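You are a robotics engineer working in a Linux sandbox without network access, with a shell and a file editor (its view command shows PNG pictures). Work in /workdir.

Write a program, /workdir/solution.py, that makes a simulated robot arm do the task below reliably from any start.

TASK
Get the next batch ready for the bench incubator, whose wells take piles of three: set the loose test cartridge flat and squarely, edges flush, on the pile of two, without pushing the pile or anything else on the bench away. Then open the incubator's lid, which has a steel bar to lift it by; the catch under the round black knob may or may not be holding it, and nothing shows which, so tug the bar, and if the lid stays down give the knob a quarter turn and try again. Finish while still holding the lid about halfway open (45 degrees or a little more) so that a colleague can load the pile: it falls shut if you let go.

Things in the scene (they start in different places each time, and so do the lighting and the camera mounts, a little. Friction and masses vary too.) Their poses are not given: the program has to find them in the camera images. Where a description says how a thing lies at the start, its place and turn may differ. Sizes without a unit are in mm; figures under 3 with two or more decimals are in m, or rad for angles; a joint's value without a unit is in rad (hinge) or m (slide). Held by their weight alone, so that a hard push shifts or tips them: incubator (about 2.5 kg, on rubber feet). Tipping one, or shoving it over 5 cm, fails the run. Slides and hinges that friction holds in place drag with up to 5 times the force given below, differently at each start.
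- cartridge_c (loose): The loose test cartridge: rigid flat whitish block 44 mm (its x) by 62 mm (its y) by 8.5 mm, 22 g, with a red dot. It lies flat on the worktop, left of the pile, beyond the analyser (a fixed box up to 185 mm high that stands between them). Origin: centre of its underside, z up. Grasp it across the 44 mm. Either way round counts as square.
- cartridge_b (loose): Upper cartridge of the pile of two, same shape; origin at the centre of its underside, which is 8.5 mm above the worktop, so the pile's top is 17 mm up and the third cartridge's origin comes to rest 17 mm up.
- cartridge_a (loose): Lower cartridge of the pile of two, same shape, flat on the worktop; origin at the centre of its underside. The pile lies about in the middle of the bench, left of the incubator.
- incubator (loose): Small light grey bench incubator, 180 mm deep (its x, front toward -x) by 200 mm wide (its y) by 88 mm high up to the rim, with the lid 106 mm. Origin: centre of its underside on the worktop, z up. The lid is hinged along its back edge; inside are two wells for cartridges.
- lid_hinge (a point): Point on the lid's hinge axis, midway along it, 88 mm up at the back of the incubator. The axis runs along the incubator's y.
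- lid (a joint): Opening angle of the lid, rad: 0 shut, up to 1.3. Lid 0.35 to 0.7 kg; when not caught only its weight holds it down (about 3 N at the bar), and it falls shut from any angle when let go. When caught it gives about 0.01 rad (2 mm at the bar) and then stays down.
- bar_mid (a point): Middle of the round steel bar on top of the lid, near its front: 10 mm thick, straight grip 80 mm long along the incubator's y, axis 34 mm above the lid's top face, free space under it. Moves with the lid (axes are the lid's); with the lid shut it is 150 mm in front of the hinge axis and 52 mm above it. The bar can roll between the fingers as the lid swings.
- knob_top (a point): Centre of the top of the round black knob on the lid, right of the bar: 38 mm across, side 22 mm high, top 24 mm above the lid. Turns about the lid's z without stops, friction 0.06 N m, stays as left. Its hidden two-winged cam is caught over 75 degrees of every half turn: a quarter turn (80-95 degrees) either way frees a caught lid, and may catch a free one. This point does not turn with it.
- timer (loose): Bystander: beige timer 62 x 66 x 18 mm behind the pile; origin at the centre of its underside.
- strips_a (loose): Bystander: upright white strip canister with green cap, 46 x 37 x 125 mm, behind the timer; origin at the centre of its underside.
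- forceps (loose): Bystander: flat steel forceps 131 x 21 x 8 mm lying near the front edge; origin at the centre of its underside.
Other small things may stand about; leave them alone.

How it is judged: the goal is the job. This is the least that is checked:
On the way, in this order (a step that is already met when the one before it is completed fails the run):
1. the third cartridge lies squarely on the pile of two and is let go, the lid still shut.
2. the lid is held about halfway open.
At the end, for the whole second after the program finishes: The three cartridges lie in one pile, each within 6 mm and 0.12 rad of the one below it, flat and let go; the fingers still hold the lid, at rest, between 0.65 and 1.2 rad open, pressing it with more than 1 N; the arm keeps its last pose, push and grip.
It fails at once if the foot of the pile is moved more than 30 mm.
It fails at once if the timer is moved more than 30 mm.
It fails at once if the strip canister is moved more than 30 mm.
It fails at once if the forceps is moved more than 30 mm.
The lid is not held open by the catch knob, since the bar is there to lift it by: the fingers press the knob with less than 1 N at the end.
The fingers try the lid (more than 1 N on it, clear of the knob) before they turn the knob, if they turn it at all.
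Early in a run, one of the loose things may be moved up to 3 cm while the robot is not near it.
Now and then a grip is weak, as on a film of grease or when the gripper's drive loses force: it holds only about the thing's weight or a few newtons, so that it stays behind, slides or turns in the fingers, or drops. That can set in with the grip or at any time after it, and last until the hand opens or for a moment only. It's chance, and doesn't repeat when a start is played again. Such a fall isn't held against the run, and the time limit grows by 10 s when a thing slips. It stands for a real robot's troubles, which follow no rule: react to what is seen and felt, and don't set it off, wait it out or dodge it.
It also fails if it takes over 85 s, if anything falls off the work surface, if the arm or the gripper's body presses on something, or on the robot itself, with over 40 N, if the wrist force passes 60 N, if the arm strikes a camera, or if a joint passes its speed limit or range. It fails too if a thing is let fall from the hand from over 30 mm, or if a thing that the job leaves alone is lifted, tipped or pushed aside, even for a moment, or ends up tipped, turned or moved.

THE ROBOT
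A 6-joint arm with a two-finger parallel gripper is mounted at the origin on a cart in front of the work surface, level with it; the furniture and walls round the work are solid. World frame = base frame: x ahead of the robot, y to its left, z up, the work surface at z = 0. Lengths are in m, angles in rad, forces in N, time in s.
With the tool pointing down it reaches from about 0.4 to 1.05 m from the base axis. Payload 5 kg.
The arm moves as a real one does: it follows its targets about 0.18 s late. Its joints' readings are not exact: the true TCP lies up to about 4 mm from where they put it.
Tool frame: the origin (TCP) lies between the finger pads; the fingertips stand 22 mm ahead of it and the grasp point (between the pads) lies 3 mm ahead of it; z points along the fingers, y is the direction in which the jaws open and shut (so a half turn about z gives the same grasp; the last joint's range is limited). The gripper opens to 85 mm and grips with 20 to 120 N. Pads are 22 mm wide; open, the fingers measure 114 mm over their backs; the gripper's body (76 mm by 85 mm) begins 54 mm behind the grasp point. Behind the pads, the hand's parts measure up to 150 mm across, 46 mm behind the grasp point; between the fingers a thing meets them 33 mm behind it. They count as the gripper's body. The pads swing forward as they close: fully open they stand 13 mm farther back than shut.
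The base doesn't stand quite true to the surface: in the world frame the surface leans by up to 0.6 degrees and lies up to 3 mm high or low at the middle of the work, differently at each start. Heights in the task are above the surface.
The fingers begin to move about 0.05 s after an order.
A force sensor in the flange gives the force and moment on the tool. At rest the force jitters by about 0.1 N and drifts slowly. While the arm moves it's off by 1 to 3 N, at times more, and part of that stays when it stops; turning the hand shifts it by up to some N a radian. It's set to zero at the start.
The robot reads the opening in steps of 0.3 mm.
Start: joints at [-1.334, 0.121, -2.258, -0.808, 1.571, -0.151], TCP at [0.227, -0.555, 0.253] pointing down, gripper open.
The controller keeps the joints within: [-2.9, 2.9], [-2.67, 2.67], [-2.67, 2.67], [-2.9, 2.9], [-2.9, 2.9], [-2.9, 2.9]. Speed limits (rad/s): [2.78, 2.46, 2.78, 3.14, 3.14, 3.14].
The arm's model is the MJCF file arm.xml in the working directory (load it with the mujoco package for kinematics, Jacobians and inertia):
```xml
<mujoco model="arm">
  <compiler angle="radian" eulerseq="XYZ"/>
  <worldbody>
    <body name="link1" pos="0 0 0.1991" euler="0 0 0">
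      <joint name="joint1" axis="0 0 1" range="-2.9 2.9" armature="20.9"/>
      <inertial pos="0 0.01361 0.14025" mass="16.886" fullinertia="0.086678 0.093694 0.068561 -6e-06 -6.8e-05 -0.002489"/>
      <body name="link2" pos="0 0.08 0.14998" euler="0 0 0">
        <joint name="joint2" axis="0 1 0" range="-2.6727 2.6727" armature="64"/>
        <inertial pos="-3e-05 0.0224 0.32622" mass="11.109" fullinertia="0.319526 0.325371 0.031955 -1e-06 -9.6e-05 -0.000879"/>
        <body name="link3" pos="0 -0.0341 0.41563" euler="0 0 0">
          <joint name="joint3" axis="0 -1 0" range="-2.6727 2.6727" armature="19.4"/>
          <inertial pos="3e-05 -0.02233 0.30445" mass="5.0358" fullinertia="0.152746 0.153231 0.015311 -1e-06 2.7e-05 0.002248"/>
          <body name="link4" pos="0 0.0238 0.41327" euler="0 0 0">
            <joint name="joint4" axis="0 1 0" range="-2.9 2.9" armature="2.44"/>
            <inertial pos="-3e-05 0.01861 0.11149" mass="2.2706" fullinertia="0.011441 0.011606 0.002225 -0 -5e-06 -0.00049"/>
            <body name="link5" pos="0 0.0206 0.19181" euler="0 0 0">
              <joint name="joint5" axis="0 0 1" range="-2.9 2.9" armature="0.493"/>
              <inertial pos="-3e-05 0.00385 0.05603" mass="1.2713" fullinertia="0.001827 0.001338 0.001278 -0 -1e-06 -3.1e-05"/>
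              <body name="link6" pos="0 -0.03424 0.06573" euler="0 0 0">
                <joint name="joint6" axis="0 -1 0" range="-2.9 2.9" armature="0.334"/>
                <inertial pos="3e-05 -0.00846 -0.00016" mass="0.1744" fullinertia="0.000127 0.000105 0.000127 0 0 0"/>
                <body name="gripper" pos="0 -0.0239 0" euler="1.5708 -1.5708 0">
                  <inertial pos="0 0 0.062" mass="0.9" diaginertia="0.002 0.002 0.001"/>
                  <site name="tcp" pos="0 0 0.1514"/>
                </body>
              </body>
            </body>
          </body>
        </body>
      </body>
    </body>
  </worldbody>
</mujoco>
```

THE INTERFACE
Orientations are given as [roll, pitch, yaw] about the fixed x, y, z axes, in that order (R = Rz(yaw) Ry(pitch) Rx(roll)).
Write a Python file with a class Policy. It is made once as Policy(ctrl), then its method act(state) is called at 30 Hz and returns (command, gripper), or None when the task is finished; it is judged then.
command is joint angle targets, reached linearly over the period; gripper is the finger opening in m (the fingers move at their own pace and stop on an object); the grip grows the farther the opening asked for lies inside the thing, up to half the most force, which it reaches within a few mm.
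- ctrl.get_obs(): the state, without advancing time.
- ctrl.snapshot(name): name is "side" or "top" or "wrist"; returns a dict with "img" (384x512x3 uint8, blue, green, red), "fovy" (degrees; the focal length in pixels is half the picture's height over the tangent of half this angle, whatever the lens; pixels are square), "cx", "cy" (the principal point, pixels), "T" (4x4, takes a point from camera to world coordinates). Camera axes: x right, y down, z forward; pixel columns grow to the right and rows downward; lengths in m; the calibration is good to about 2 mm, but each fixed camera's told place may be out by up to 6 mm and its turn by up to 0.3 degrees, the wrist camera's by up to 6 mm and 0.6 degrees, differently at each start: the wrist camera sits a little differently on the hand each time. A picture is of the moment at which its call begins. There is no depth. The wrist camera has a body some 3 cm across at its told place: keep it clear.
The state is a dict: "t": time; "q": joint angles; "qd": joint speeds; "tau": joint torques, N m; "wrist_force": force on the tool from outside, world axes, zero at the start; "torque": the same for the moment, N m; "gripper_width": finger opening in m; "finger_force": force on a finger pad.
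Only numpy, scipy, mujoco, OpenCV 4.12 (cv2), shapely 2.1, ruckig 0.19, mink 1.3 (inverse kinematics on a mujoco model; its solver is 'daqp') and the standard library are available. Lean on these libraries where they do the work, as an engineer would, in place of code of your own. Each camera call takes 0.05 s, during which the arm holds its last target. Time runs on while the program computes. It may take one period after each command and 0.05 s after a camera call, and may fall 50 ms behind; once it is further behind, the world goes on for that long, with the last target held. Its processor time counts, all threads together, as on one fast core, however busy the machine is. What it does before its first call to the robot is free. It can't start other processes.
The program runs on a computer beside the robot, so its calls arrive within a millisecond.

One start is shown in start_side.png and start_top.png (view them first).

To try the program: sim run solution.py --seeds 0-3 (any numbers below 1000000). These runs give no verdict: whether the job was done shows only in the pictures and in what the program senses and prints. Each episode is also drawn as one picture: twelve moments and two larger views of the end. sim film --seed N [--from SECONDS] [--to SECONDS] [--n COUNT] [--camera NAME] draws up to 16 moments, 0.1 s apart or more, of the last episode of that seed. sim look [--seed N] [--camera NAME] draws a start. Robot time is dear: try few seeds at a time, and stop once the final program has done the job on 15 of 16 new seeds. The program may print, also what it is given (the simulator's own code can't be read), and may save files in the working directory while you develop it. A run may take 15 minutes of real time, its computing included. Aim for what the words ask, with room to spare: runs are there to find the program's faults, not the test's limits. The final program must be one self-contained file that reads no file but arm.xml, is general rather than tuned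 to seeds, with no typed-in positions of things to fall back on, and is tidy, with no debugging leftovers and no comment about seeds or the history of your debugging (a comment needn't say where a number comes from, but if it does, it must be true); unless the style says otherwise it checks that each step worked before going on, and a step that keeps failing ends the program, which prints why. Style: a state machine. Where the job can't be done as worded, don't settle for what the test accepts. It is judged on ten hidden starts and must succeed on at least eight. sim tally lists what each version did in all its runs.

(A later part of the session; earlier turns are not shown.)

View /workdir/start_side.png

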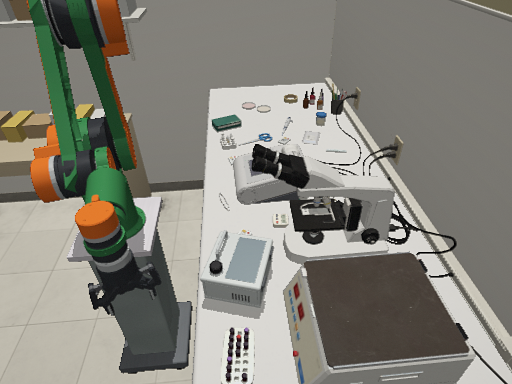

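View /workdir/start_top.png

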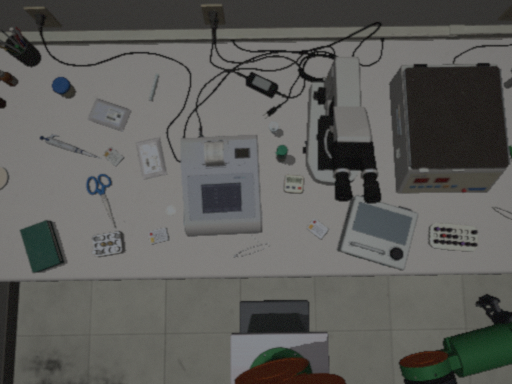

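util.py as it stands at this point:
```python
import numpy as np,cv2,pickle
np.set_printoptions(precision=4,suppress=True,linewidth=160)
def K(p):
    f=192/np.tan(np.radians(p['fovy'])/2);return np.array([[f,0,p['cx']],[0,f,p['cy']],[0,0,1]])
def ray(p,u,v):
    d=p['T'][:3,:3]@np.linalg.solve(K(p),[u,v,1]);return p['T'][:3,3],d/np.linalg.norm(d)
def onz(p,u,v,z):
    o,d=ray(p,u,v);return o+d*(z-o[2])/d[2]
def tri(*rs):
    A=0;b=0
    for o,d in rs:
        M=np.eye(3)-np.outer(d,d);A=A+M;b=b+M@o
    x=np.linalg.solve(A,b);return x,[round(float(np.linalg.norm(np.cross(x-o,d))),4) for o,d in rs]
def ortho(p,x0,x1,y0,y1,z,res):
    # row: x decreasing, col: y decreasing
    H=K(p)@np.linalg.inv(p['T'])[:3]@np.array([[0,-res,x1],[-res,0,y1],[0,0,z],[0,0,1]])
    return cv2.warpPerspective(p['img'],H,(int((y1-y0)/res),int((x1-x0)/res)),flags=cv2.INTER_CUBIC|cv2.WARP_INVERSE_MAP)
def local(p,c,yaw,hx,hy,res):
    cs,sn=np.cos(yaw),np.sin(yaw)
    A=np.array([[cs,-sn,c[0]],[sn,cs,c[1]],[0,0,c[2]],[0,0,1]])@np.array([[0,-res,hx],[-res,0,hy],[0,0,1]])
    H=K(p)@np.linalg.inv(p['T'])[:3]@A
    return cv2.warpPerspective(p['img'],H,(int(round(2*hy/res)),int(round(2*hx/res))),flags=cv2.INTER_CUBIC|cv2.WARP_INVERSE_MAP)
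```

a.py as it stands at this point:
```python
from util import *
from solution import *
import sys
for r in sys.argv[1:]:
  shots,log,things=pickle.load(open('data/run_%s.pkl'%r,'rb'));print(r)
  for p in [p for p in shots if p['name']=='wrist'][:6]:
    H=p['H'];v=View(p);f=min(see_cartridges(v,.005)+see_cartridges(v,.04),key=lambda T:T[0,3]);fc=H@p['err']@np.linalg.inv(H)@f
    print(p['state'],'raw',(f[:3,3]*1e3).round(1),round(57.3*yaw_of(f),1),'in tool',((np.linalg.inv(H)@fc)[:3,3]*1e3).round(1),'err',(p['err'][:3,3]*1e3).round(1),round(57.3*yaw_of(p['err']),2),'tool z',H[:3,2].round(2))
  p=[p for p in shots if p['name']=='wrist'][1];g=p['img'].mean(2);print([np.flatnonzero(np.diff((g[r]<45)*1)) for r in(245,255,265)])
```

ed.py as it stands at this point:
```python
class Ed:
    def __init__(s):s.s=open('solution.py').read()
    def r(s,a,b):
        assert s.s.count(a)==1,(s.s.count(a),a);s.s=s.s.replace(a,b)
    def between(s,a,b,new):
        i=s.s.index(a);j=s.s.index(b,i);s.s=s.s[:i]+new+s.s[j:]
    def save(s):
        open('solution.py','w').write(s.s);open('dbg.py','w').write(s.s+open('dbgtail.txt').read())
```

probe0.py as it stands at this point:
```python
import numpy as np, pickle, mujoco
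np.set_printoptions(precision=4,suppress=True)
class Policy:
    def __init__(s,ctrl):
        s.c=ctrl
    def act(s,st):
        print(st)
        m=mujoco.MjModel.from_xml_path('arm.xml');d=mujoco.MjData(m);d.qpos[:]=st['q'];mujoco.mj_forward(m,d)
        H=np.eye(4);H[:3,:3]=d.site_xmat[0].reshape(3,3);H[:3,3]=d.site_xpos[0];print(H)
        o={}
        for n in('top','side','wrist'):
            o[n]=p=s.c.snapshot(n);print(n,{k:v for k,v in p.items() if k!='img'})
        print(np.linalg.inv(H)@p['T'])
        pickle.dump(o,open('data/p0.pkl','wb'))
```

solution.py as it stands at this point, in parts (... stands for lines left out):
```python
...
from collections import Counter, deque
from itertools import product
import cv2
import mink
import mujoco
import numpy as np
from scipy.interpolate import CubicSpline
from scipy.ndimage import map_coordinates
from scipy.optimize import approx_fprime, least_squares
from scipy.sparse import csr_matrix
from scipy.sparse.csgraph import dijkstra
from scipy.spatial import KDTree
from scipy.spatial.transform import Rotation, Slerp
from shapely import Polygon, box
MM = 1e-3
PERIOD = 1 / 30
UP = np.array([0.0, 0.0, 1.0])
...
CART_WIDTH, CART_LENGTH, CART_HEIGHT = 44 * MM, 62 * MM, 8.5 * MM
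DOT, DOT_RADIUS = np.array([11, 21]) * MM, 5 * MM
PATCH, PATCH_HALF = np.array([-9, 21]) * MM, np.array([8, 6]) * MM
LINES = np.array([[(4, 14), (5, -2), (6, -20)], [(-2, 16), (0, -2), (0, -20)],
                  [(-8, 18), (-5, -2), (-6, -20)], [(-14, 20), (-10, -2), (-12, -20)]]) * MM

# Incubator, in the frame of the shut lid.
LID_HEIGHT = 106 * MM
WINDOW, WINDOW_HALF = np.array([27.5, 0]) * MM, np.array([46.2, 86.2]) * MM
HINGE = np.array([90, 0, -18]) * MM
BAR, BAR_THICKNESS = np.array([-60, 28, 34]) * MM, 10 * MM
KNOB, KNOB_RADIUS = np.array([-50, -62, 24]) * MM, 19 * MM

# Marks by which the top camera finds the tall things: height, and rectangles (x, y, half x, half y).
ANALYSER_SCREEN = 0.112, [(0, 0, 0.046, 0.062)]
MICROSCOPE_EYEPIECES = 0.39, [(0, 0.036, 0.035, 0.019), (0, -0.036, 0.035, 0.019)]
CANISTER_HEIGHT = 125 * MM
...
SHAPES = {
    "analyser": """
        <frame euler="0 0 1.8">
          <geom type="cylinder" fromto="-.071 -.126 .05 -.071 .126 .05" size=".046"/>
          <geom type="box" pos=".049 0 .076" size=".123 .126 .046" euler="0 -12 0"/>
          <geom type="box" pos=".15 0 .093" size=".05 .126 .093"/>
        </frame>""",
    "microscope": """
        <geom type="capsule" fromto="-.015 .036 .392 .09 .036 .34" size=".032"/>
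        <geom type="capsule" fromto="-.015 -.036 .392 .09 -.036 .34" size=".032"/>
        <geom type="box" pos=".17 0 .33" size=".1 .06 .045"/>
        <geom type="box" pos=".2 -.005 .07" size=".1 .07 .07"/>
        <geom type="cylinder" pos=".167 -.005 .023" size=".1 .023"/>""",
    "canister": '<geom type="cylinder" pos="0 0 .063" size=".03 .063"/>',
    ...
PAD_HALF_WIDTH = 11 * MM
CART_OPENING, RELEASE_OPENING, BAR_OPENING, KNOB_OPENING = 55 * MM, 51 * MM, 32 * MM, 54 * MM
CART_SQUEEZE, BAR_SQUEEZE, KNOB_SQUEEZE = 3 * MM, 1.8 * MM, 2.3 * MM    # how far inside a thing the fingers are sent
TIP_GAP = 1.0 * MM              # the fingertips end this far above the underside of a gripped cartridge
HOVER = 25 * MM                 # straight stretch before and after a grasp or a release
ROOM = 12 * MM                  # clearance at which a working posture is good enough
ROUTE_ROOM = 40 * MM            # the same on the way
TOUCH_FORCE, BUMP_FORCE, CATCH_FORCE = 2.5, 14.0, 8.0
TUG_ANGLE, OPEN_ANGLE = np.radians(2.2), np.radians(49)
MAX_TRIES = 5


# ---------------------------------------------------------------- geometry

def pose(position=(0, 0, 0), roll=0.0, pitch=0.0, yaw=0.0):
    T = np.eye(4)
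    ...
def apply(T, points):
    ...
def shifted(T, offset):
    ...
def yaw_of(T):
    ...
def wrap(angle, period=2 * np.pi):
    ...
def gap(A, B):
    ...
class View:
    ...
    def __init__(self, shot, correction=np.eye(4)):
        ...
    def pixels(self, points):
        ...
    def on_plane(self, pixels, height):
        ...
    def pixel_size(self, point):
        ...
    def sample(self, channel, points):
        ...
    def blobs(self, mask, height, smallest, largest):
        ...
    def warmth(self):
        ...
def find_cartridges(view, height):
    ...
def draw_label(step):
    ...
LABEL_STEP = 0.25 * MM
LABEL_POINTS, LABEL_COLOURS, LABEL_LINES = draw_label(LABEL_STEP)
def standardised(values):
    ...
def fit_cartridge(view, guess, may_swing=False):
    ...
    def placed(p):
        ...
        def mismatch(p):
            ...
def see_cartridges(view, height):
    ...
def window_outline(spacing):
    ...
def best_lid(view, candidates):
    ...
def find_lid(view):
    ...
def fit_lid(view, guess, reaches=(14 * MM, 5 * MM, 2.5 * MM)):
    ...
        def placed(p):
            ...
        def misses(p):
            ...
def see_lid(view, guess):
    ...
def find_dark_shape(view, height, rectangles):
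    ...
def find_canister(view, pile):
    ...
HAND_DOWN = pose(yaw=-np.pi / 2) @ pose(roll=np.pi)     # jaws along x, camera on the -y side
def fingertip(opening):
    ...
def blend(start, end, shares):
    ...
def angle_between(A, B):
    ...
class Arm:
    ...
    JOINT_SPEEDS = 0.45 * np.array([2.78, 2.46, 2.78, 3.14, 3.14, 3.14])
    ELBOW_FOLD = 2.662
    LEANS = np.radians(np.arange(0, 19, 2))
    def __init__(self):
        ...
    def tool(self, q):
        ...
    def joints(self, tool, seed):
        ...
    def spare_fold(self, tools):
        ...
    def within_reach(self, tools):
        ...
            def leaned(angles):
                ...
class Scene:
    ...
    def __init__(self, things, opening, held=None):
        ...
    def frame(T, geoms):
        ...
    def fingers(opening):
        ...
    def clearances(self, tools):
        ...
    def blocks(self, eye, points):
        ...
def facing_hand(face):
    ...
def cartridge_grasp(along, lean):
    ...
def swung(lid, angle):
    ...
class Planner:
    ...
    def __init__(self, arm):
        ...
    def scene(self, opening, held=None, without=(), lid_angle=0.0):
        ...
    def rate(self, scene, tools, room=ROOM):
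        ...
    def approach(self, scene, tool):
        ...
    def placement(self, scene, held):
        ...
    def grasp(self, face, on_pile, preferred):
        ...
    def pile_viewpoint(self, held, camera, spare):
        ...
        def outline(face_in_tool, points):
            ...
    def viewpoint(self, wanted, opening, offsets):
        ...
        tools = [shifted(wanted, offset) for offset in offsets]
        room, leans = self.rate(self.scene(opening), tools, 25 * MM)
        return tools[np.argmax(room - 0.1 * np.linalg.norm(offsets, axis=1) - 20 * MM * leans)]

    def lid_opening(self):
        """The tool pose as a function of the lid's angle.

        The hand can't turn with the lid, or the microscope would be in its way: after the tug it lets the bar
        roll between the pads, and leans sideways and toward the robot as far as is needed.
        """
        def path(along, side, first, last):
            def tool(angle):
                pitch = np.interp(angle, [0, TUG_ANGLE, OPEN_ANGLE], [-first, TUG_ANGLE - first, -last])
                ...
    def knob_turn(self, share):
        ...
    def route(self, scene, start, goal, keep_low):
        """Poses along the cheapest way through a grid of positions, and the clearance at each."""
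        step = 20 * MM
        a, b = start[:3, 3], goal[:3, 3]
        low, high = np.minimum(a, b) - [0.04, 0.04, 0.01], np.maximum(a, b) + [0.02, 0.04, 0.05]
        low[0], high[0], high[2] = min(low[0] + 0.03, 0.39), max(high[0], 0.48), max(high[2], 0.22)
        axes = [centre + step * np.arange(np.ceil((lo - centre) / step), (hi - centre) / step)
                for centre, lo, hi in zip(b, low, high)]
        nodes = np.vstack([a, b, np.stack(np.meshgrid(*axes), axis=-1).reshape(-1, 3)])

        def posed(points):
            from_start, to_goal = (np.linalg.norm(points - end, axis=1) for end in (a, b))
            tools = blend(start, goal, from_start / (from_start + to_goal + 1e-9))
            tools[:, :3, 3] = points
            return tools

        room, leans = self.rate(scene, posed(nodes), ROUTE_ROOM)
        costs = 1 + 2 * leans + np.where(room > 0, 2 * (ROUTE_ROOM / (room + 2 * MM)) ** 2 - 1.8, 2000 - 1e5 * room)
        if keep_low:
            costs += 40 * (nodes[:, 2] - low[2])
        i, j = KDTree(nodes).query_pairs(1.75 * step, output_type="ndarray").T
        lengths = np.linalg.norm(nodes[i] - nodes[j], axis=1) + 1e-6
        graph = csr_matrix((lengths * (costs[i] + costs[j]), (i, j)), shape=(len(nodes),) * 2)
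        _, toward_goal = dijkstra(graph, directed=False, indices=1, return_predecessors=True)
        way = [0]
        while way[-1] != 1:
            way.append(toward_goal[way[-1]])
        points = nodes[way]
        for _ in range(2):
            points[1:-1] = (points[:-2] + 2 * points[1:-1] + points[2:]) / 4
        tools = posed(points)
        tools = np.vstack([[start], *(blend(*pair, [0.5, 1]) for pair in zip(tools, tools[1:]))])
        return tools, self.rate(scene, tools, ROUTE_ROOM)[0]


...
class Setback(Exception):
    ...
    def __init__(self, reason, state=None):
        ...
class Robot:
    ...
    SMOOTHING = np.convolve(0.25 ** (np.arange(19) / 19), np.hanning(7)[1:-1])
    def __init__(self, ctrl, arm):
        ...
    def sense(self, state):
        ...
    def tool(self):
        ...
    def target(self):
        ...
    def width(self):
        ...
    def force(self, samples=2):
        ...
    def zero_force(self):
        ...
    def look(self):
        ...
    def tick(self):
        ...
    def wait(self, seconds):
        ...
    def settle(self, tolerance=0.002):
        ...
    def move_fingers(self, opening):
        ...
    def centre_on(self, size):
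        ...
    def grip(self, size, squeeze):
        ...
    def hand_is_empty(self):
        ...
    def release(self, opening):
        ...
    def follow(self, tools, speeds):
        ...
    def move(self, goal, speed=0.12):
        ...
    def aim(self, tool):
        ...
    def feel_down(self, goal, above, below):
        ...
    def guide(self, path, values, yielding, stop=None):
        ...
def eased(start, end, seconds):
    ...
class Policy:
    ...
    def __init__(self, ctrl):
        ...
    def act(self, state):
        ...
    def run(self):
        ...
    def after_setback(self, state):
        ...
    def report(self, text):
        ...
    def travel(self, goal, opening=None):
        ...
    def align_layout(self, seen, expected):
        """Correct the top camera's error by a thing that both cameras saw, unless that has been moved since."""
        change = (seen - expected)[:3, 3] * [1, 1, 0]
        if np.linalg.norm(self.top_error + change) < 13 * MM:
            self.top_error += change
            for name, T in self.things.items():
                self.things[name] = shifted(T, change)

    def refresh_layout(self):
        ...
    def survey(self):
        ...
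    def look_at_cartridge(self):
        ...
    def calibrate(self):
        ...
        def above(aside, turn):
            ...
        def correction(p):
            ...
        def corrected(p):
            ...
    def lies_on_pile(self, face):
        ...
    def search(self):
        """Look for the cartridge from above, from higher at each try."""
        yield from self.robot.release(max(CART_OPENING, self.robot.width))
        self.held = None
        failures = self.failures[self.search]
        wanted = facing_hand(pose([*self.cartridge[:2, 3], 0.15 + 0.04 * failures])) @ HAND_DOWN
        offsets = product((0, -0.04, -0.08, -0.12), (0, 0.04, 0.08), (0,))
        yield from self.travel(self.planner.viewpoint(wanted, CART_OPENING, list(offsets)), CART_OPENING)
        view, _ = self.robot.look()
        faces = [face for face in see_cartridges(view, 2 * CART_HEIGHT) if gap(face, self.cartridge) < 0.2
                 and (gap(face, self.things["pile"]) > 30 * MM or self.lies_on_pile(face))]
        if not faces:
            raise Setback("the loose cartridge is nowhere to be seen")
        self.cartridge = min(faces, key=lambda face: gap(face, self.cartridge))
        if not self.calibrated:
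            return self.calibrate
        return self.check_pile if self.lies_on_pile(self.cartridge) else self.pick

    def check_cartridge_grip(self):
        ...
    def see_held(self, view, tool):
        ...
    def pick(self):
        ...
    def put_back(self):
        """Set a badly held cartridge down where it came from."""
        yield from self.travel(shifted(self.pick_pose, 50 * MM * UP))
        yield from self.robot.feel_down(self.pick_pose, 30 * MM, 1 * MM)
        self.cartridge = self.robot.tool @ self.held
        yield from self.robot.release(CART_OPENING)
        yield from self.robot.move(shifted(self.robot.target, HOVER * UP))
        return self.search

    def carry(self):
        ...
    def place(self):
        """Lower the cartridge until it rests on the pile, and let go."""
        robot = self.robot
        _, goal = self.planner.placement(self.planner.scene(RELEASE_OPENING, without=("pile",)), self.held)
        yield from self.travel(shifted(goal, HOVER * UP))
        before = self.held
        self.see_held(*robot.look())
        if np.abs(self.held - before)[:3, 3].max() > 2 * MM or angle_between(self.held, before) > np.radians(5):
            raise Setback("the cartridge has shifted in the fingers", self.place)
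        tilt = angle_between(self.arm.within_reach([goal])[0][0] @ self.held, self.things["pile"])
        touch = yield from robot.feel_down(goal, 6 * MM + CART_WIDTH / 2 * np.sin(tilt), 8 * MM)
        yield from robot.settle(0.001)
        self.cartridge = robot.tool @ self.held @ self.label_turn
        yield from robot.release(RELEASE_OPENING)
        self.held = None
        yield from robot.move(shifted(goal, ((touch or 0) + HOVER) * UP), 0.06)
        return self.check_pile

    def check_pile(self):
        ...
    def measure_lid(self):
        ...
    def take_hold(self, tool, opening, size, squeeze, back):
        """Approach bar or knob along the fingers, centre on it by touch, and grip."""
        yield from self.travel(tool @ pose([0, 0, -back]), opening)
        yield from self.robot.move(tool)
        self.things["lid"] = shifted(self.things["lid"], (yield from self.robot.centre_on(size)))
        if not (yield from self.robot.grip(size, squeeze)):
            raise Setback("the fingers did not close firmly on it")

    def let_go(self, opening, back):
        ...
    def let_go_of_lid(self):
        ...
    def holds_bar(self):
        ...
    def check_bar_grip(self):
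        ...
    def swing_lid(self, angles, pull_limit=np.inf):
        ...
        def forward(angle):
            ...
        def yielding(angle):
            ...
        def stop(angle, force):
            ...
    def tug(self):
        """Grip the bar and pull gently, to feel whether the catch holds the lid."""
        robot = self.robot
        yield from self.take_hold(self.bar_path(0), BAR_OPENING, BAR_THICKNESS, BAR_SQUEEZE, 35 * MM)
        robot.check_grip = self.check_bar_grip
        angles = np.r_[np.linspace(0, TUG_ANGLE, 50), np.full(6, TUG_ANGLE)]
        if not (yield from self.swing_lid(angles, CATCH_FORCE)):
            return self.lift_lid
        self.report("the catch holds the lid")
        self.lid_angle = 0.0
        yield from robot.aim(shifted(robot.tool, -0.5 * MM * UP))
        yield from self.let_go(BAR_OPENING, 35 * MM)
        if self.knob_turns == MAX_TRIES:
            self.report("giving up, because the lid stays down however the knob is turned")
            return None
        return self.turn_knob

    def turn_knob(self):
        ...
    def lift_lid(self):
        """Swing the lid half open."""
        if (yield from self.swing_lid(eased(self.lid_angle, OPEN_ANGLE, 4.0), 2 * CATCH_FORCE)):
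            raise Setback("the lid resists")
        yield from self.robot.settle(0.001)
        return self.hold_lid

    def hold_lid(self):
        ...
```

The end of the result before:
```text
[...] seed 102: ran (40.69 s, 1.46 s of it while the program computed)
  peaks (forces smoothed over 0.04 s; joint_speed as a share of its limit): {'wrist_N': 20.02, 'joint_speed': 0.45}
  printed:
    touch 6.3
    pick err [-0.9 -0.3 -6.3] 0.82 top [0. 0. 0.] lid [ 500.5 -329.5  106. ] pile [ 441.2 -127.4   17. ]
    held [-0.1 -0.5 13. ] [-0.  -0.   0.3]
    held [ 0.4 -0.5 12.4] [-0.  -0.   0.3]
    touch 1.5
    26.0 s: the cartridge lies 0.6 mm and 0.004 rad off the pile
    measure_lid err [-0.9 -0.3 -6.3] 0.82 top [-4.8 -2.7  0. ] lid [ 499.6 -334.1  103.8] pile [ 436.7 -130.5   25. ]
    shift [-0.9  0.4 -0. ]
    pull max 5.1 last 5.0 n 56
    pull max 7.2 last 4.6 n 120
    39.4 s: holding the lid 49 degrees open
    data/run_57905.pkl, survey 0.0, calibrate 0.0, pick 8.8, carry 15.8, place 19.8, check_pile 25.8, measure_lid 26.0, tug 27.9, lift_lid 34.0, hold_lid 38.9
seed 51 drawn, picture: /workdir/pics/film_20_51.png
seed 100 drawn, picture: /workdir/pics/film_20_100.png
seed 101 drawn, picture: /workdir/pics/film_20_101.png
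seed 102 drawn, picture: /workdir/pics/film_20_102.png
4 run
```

```bash
cd /workdir; cat > a.py <<'E'
from util import *
from solution import *
import sys
ims=[]
for r in sys.argv[1:]:
  shots,log,things=pickle.load(open('data/run_%s.pkl'%r,'rb'))
  for p in shots:
    if p['name']=='top':print(r,round(p['t'],1),[(c[:2,3]*1e3).round() for c in find_cartridges(View(p),.0085) if .3<c[0,3]<.7],(find_lid(View(p))[:2,3]*1e3).round())
  p=[p for p in shots if p['name']=='wrist'][2];print('   wrist',[c[:2,3]*1e3 for c in see_cartridges(View(p),.01)])
  p=[p for p in shots if p['name']=='side'][-1];v=View(p);im=cv2.resize(p['img'],None,fx=7,fy=7,interpolation=cv2.INTER_CUBIC)
  C=np.array([(-.09,-.1,0),(.09,-.1,0),(.09,.1,0),(-.09,.1,0)])
  for a,c in((45,(0,0,255)),(53,(255,0,0))):cv2.polylines(im,[((v.pixels(apply(swung(things['lid'],np.radians(a)),C))+.5)*7).astype(np.int32)],True,c)
  cv2.polylines(im,[((v.pixels(apply(things['lid'],C-[0,0,.018]))+.5)*7).astype(np.int32)],True,(0,255,0))
  u,w=(v.pixels(things['lid'][:3,3])*7).astype(int);ims.append(im[w-480:w+270,u-300:u+360])
cv2.imwrite('m.png',np.hstack(ims))
E
python3 a.py 59521 28802 57905
```

View /workdir/m.png

View /workdir/pics/film_20_51.png

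```text
59521 0.0 [array([574., -56.]), array([452., 392.])] [ 505. -280.]
59521 8.7 [array([574., -56.])] [ 484. -270.]
59521 16.8 [array([574., -56.])] [ 484. -270.]
   wrist [array([452.1309, 408.7781])]
28802 0.0 [array([477., -70.]), array([454., 365.])] [ 485. -246.]
28802 8.7 [array([477., -70.])] [ 485. -246.]
28802 17.2 [array([477., -70.])] [ 485. -246.]
   wrist [array([427.5637, 356.7033])]
57905 0.0 [array([ 441., -128.]), array([428., 429.])] [ 501. -330.]
57905 8.8 [array([ 441., -128.])] [ 501. -330.]
57905 15.8 [array([ 441., -128.])] [ 501. -330.]
   wrist [array([401.1804, 421.2001])]
```

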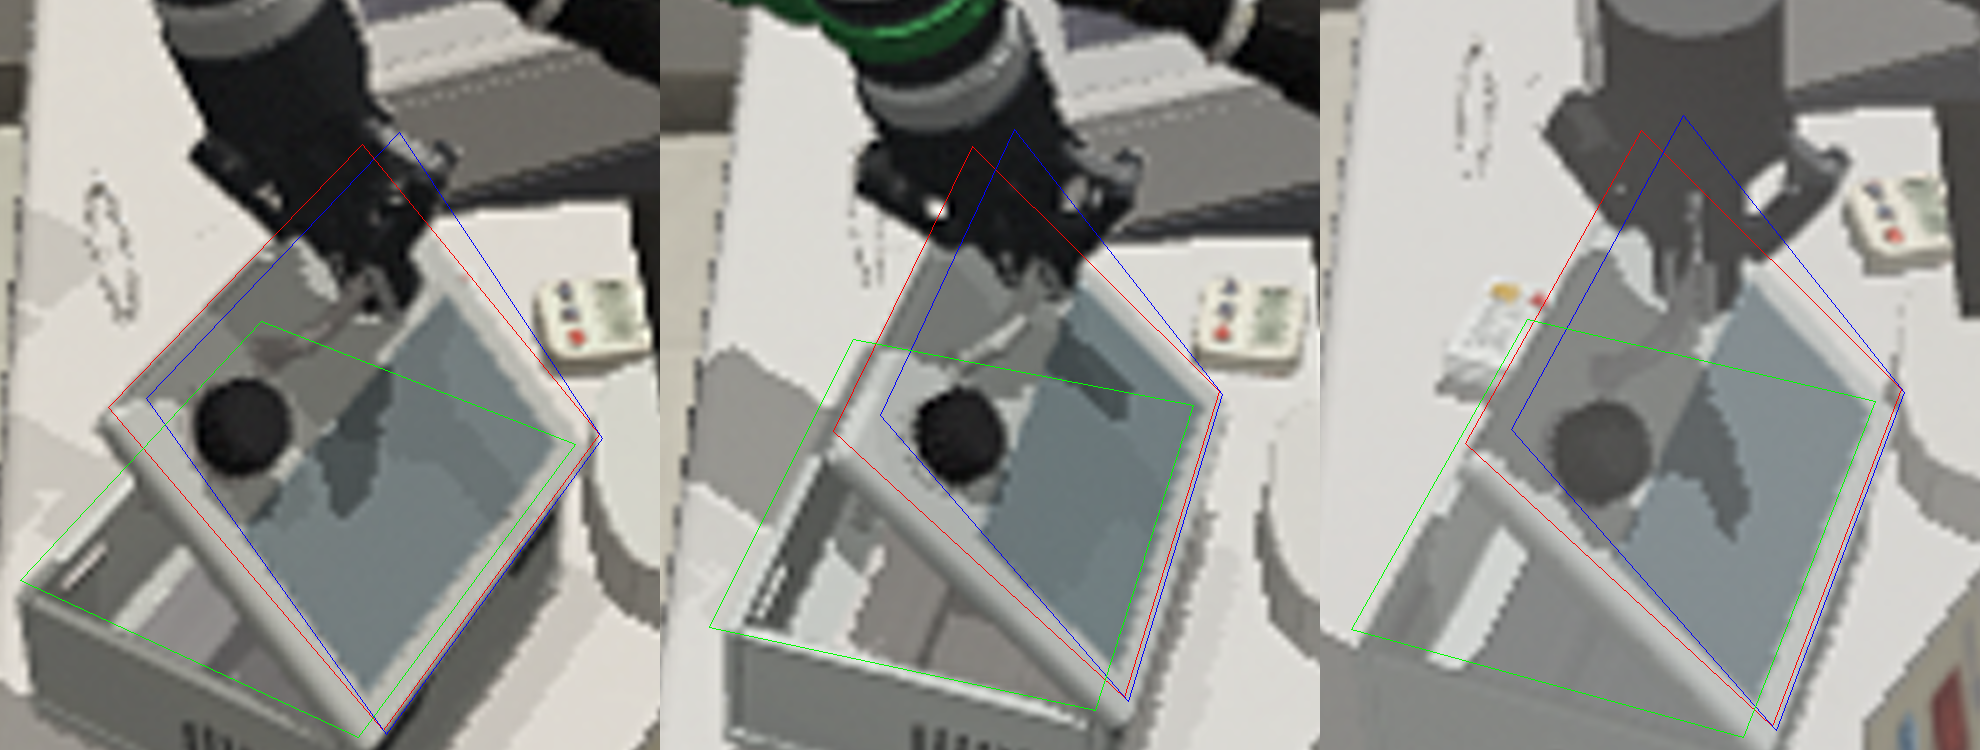

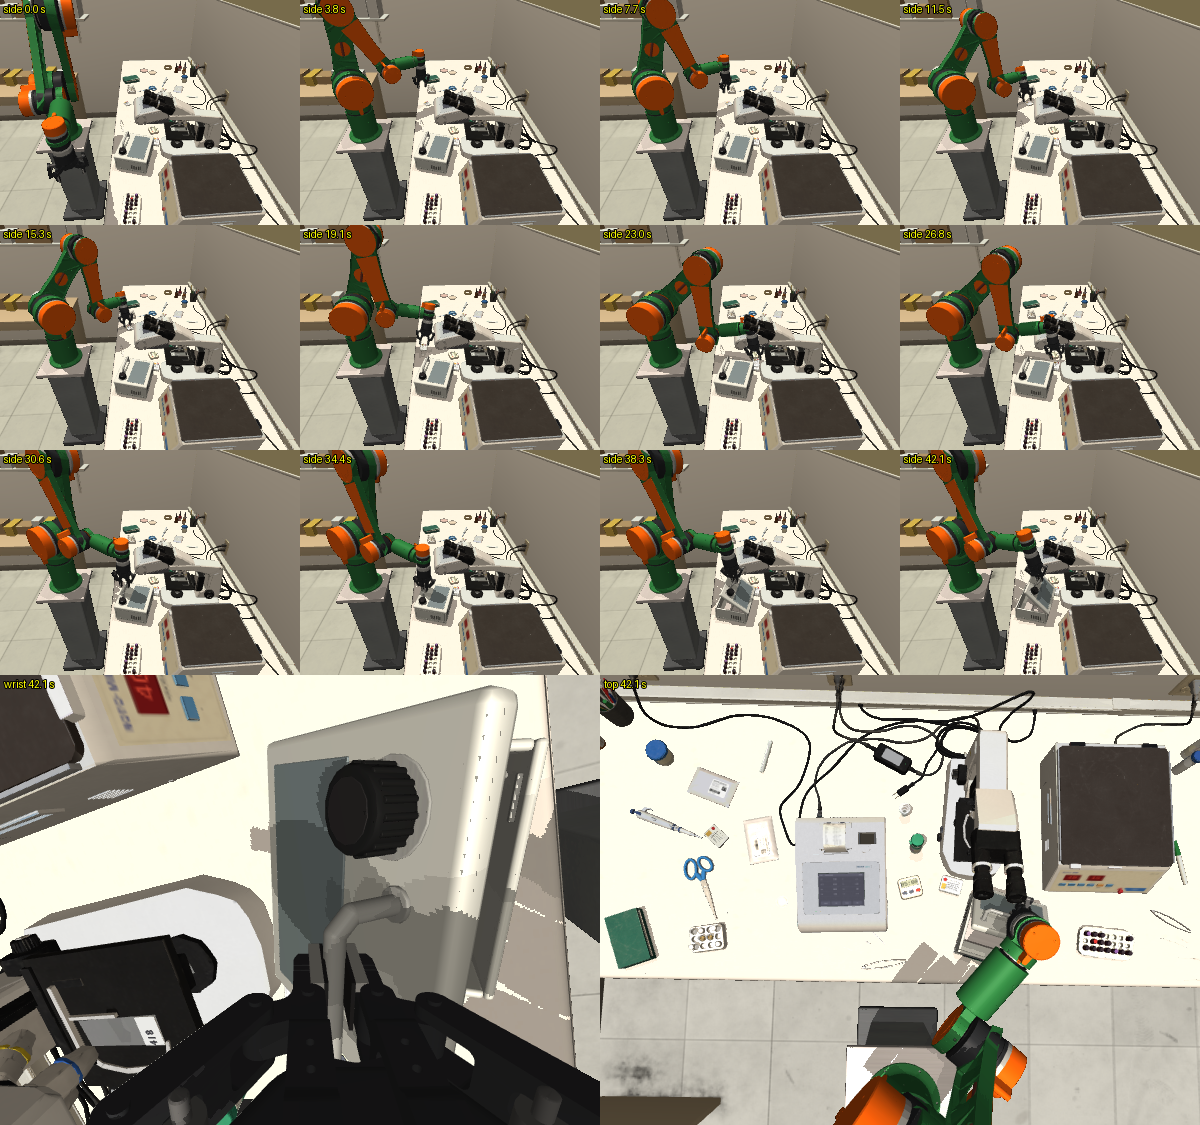

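```bash
cd /workdir; python3 - <<'E'
from ed import Ed
e=Ed()
e.r("np.array([27.5, 0]) * MM","np.array([28.5, 0]) * MM")
e.r("change) < 13 * MM","change) < 15 * MM")
e.save()
inj='''
_Q=Policy
class Policy(_Q):
    FAULTS=%s
    def act(s,st):
        r=super().act(st)
        if r is None:return r
        s.t0=getattr(s,'t0',{});s.t0.setdefault(s.cur,st['t'])
        for name,a,b,w in s.FAULTS:
            if name in s.t0 and a<st['t']-s.t0[name]<b:return r[0],max(w,r[1])
        return r
'''
d=open('dbg.py').read()
open('inj1.py','w').write(d+inj%"[('carry',2.3,2.55,.047),('lift_lid',2.0,2.4,.03)]")
open('inj2.py','w').write(d+inj%"[('place',1.7,1.95,.047)]")
open('inj3.py','w').write(d+inj%"[('carry',1.0,1.6,.04395)]")
E
sim run inj1.py --seeds 102; sim run inj2.py --seeds 101; sim run inj3.py --seeds 57
```

```text
seed 102: ran (61.96 s, 2.76 s of it while the program computed)
  peaks (forces smoothed over 0.04 s; joint_speed as a share of its limit): {'wrist_N': 25.01, 'joint_speed': 0.45}
  printed:
    touch 6.7
    pick err [-1.  -0.3 -6.7] 0.81 top [0. 0. 0.] lid [ 500.5 -329.5  106. ] pile [ 441.2 -127.4   17. ]
    held [ 0.6 -0.5 12.2] [-0.  -0.   0.3]
    18.7 s: carry: the cartridge slipped out of the fingers
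    touch -0.9
    pick err [-1.  -0.3 -5.9] 0.81 top [0. 0. 0.] lid [ 500.5 -329.5  106. ] pile [ 441.2 -127.4   17. ]
    held [ 0.2 -0.6 12.5] [0.  0.  0.4]
    held [ 0.5 -0.6 12.2] [0.  0.  0.3]
    touch 2.6
    37.6 s: the cartridge lies 0.4 mm and 0.007 rad off the pile
    measure_lid err [-1.  -0.3 -5.9] 0.81 top [-4.8 -2.5  0. ] lid [ 498.8 -333.8  103.1] pile [ 436.8 -130.1   24.6]
    shift [0. 0. 0.]
    pull max 5.0 last 5.0 n 56
    47.2 s: lift_lid: the bar slipped out of the fingers
    measure_lid err [-1.  -0.3 -5.9] 0.81 top [-4.8 -2.5  0. ] lid [ 498.3 -333.4  103.4] pile [ 436.8 -130.1   24.6]
    shift [0. 0. 0.]
    pull max 5.1 last 5.0 n 56
    pull max 7.5 last 5.2 n 120
    60.7 s: holding the lid 49 degrees open
    data/run_23166.pkl, survey 0.0, calibrate 0.0, pick 8.9, carry 16.0, search 18.7, pick 20.3, carry 28.4, place 31.4, check_pile 37.4, measure_lid 37.6, tug 39.5, lift_lid 45.0, let_go_of_lid 47.2, measure_lid 48.6, tug 49.6, lift_lid 55.2, hold_lid 60.2
seed 102 drawn, picture: /workdir/pics/film_21_102.png
1 run
seed 101: ran (54.59 s, 2.69 s of it while the program computed)
  peaks (forces smoothed over 0.04 s; joint_speed as a share of its limit): {'wrist_N': 25.74, 'joint_speed': 0.44}
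  printed:
    touch -0.9
    pick err [ 3.9 -1.   0.9] 0.88 top [0. 0. 0.] lid [ 485.  -245.9  106. ] pile [477.  -69.5  17. ]
    held [ 1.1  0.1 14.6] [ -0. -10.   0.]
    held [ 1.   0.1 14.7] [ -0. -10.   0.]
    23.9 s: place: the cartridge slipped out of the fingers
    26.0 s: check_pile: the cartridge lies 4.9 mm and 0.011 rad off the pile
    pick err [ 3.9 -1.   0.9] 0.88 top [0.3 1.6 0. ] lid [ 485.3 -244.3  106. ] pile [477.3 -67.9  15.3]
    held [ 1.   0.1 15.8] [ -0.1 -10.    0.1]
    held [ 1.1  0.1 15.7] [ -0.1 -10.    0. ]
    touch 0.4
    39.6 s: the cartridge lies 0.7 mm and 0.004 rad off the pile
    measure_lid err [ 3.9 -1.   0.9] 0.88 top [-1.6 -1.6  0. ] lid [ 485.9 -250.4  107.2] pile [476.  -70.9  23.4]
    shift [-0.5  0.1 -0. ]
    pull max 5.9 last 5.7 n 56
    pull max 8.2 last 5.9 n 120
    53.3 s: holding the lid 49 degrees open
    data/run_20969.pkl, survey 0.0, calibrate 0.0, pick 8.7, carry 17.4, place 21.8, search 23.9, check_pile 25.9, pick 26.0, carry 31.5, place 33.0, check_pile 39.4, measure_lid 39.6, tug 41.5, lift_lid 47.9, hold_lid 52.8
seed 101 drawn, picture: /workdir/pics/film_22_101.png
1 run
seed 57: ran (43.91 s, 2.24 s of it while the program computed)
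  peaks (forces smoothed over 0.04 s; joint_speed as a share of its limit): {'wrist_N': 12.7, 'joint_speed': 0.44}
  printed:
    touch -3.4
    pick err [-3.3 -0.   3.2] 0.2 top [-1.9  3.6  0. ] lid [ 526.1 -204.7  106. ] pile [435.2  70.4  17. ]
    held [21.5  0.2 22.6] [  0.2 -14.3  -0.9]
    held [21.5  0.1 22.5] [  0.2 -14.3  -0.9]
    touch 1.2
    28.6 s: the cartridge lies 0.7 mm and 0.012 rad off the pile
    measure_lid err [-3.3 -0.   3.2] 0.2 top [-2.6  2.4  0. ] lid [ 530.4 -211.4  108.5] pile [434.5  69.9  25.2]
    shift [0. 0. 0.]
    pull max 4.6 last 4.4 n 56
    pull max 7.4 last 5.2 n 120
    42.6 s: holding the lid 49 degrees open
    data/run_36944.pkl, survey 0.0, calibrate 0.0, pick 8.8, carry 17.0, place 21.2, check_pile 28.4, measure_lid 28.6, tug 30.9, lift_lid 37.2, hold_lid 42.1
seed 57 drawn, picture: /workdir/pics/film_23_57.png
1 run
```

```bash
cd /workdir; cat dbg.py > inj4.py; cat >> inj4.py <<'E'

_Q=Policy
class Policy(_Q):
    def see_held(s,*a):
        if s.cur=='carry' and not s.failures:raise Setback('injected turn',s.put_back)
        super().see_held(*a)
E
sim run dbg.py --seeds 34,52; sim run inj4.py --seeds 1
```

```text
seed 34: ran (42.41 s, 2.11 s of it while the program computed)
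  peaks (forces smoothed over 0.04 s; joint_speed as a share of its limit): {'wrist_N': 17.68, 'joint_speed': 0.45}
  printed:
    touch -1.4
    pick err [5.  1.1 1.4] 0.77 top [0. 0. 0.] lid [ 463.  -172.7  106. ] pile [440.1  30.7  17. ]
    held [-21.9  -0.5  18.7] [-0.  10.  -0.2]
    held [-22.1  -0.5  18.9] [-0.  10.  -0.2]
    touch 0.5
    27.8 s: the cartridge lies 0.7 mm and 0.007 rad off the pile
    measure_lid err [5.  1.1 1.4] 0.77 top [4.7 7.4 0. ] lid [ 468.3 -168.9  103.4] pile [445.3  37.7  23.6]
    shift [0. 0. 0.]
    pull max 3.1 last 2.8 n 56
    pull max 5.5 last 2.9 n 120
    41.1 s: holding the lid 49 degrees open
    data/run_2316.pkl, survey 0.0, calibrate 0.0, pick 8.9, carry 17.8, place 21.1, check_pile 27.6, measure_lid 27.8, tug 30.0, lift_lid 35.7, hold_lid 40.6
seed 52: ran (40.23 s, 1.77 s of it while the program computed)
  peaks (forces smoothed over 0.04 s; joint_speed as a share of its limit): {'wrist_N': 27.85, 'joint_speed': 0.44}
  printed:
    touch 4.0
    pick err [ 5.7  0.4 -4. ] 0.39 top [-1.4  8.4  0. ] lid [ 487.4 -288.4  106. ] pile [424.9  53.2  17. ]
    held [-20.9   0.2  13. ] [-0.   0.   0.6]
    held [-21.8   0.3  13.7] [-0.   0.   0.5]
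    touch 3.0
    25.6 s: the cartridge lies 0.9 mm and 0.002 rad off the pile
    measure_lid err [ 5.7  0.4 -4. ] 0.39 top [0.2 7.3 0. ] lid [ 490.8 -290.9  105.7] pile [426.6  51.2  26.6]
    shift [0. 0. 0.]
    pull max 4.2 last 3.9 n 56
    pull max 6.8 last 4.5 n 120
    38.9 s: holding the lid 49 degrees open
    data/run_14794.pkl, survey 0.0, calibrate 0.0, pick 8.6, carry 16.3, place 19.3, check_pile 25.4, measure_lid 25.6, tug 27.6, lift_lid 33.5, hold_lid 38.4
seed 34 drawn, picture: /workdir/pics/film_25_34.png
seed 52 drawn, picture: /workdir/pics/film_25_52.png
2 run
seed 1: ran (82.94 s, 3.34 s of it while the program computed)
  peaks (forces smoothed over 0.04 s; joint_speed as a share of its limit): {'wrist_N': 21.0, 'joint_speed': 0.44}
  printed:
    touch -0.7
    pick err [3.2 3.8 0.7] 0.63 top [0. 0. 0.] lid [ 517.9 -185.   106. ] pile [446.3  34.4  17. ]
    held [-21.    0.2  12.8] [-0.   0.   0.4]
    20.9 s: carry: injected turn
    touch 0.3
    touch 0.3
    pick err [3.2 3.8 0.4] 0.63 top [0. 0. 0.] lid [ 517.9 -185.   106. ] pile [446.3  34.4  17. ]
    held [-20.7   0.2  12.1] [ 0.  -0.   0.5]
    held [-20.7   0.2  12.1] [ 0.  -0.   0.5]
    touch 0.2
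    52.5 s: the cartridge lies 0.7 mm and 0.002 rad off the pile
    measure_lid err [3.2 3.8 0.4] 0.63 top [ 5.2 -5.2  0. ] lid [ 525.6 -193.3  108. ] pile [452.2  29.1  27.8]
    shift [0. 0. 0.]
    pull max 11.6 last 11.6 n 38
    60.2 s: the catch holds the lid
    shift [-1.3  1.  -0. ]
    shift [ 1.  -0.1  0. ]
    pull max 5.9 last 5.8 n 56
    pull max 8.3 last 5.4 n 120
    81.6 s: holding the lid 49 degrees open
    data/run_29172.pkl, survey 0.0, calibrate 0.0, pick 9.0, carry 17.1, put_back 20.9, search 33.3, pick 34.9, carry 41.9, place 45.6, check_pile 52.3, measure_lid 52.5, tug 54.6, turn_knob 61.7, tug 69.8, lift_lid 76.2, hold_lid 81.1
seed 1 drawn, picture: /workdir/pics/film_26_1.png
1 run
```

```bash
cd /workdir; python3 - <<'E'
from ed import Ed
e=Ed()
e.r("TOUCH_FORCE, BUMP_FORCE, CATCH_FORCE = 2.5, 14.0, 8.0\n","""TOUCH_FORCE, BUMP_FORCE = 2.5, 14.0
TUG_FORCE = 8.0                 # more than the lid's weight at the bar, less than it takes to tip the incubator
LIFT_FORCE = 11.0               # the same with the drag of the bar rolling between the pads
""")
e.r("angles, CATCH_FORCE","angles, TUG_FORCE");e.r("2 * CATCH_FORCE","LIFT_FORCE")
e.r("gap(face, self.cartridge) < 0.2\n","gap(face, self.cartridge) < 0.15\n")
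e.r('''        if not (yield from self.robot.grip(size, squeeze)):
            raise Setback("the fingers did not close firmly on it")
''','''        for _ in range(2):
            if (yield from self.robot.grip(size, squeeze)):
                return
            yield from self.robot.release(size + 8 * MM)
        raise Setback("the fingers did not close firmly on it")
''')
e.r('''        _, goal = self.planner.placement(self.planner.scene(RELEASE_OPENING, without=("pile",)), self.held)
''','''        score, goal = self.planner.placement(self.planner.scene(RELEASE_OPENING, without=("pile",)), self.held)
        if score < -ROOM:
            raise Setback("there is no room to place the cartridge as it is held", self.put_back)
''')
e.r("self.pick_pose, 30 * MM, 1 * MM","self.pick_pose, 20 * MM, 1 * MM")
e.save()
E
cat > a.py <<'E'
from util import *
import sys
for r in '14794 2316 29172 28802 57905 59521 5045 52460'.split():
  shots,log,things=pickle.load(open('data/run_%s.pkl'%r,'rb'));o={}
  for l in log:
    f=np.linalg.norm(l['wrist_force'])
    if f>o.get(l['cur'],(0,))[0]:o[l['cur']]=(f,l['t'],l['finger_force'],l['wrist_force'][2])
  print(r,*['%s %.0f@%.1f ff%.0f z%.0f;'%(k,*v) for k,v in o.items() if v[0]>9])
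E
python3 a.py; for s in $(seq 200 299); do f=$(sim look --seed $s --camera top | sed 's/picture: //'); mv $f tops/$s.png; done
cat > a.py <<'E'
from util import *
from solution import *
t=pickle.load(open('data/p0.pkl','rb'))['top']
class C:
    def snapshot(s,n):return s.t
R=[]
for i in range(200,300):
    c=C();c.t=dict(t,img=cv2.imread(f'tops/{i}.png'));P=Policy(c)
    try:list(P.survey())
    except Setback as e:print(i,e);continue
    if len(P.things)<5:print(i,P.things.keys());continue
    A=np.linalg.inv(P.things['analyser']);R.append(np.r_[i,np.concatenate([(A@T)[:2,3] for T in(P.cartridge,P.things['pile'],P.things['lid'],P.things['microscope'],P.things['canister'])]),yaw_of(P.things['lid']),yaw_of(P.things['pile']),yaw_of(P.cartridge)])
R=np.array(R);print(len(R));print(R.min(0).round(2));print(R.max(0).round(2))
E
python3 a.py
```

```text
14794 pick 31@13.7 ff13 z25; tug 17@31.9 ff32 z15; lift_lid 16@37.2 ff30 z11; hold_lid 13@38.6 ff30 z9;
2316 pick 19@16.1 ff26 z19; place 14@25.7 ff54 z14; tug 16@34.1 ff32 z15; lift_lid 16@39.8 ff31 z14; hold_lid 13@41.1 ff30 z11;
29172 pick 25@39.2 ff10 z21; tug 20@60.2 ff33 z-20; turn_knob 14@67.3 ff38 z6; lift_lid 14@79.6 ff32 z6; hold_lid 11@81.4 ff32 z4;
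28802 pick 27@15.6 ff38 z26; place 16@25.6 ff55 z16; tug 14@34.2 ff30 z-1; lift_lid 14@39.2 ff29 z10; hold_lid 11@41.0 ff29 z8;
57905 pick 22@14.2 ff28 z21; place 21@23.6 ff59 z20; tug 14@32.4 ff30 z-5; lift_lid 13@37.6 ff30 z8; hold_lid 11@39.3 ff30 z7;
59521 pick 26@14.1 ff11 z23; place 13@25.9 ff59 z12; tug 22@50.0 ff32 z17; turn_knob 16@42.5 ff38 z7; lift_lid 16@55.2 ff31 z11; hold_lid 12@56.8 ff30 z7;
5045 pick 15@13.5 ff7 z13; tug 10@33.9 ff29 z-6; lift_lid 15@39.1 ff29 z11; hold_lid 13@40.7 ff29 z9;
52460 pick 18@14.5 ff27 z17; place 10@25.1 ff55 z10; tug 12@49.6 ff34 z10; turn_knob 13@42.2 ff40 z6; lift_lid 15@54.6 ff31 z10;
203 the pile or the loose cartridge is not in the top picture
234 the pile or the loose cartridge is not in the top picture
267 the pile or the loose cartridge is not in the top picture
97
[200.    -0.21   0.08  -0.19  -0.32  -0.15  -0.54  -0.03  -0.37   0.08  -0.26  -0.73  -0.85  -0.41]
[299.     0.02   0.29   0.06  -0.06  -0.03  -0.34  -0.    -0.35   0.38   0.51   0.07   0.56   1.05]
```

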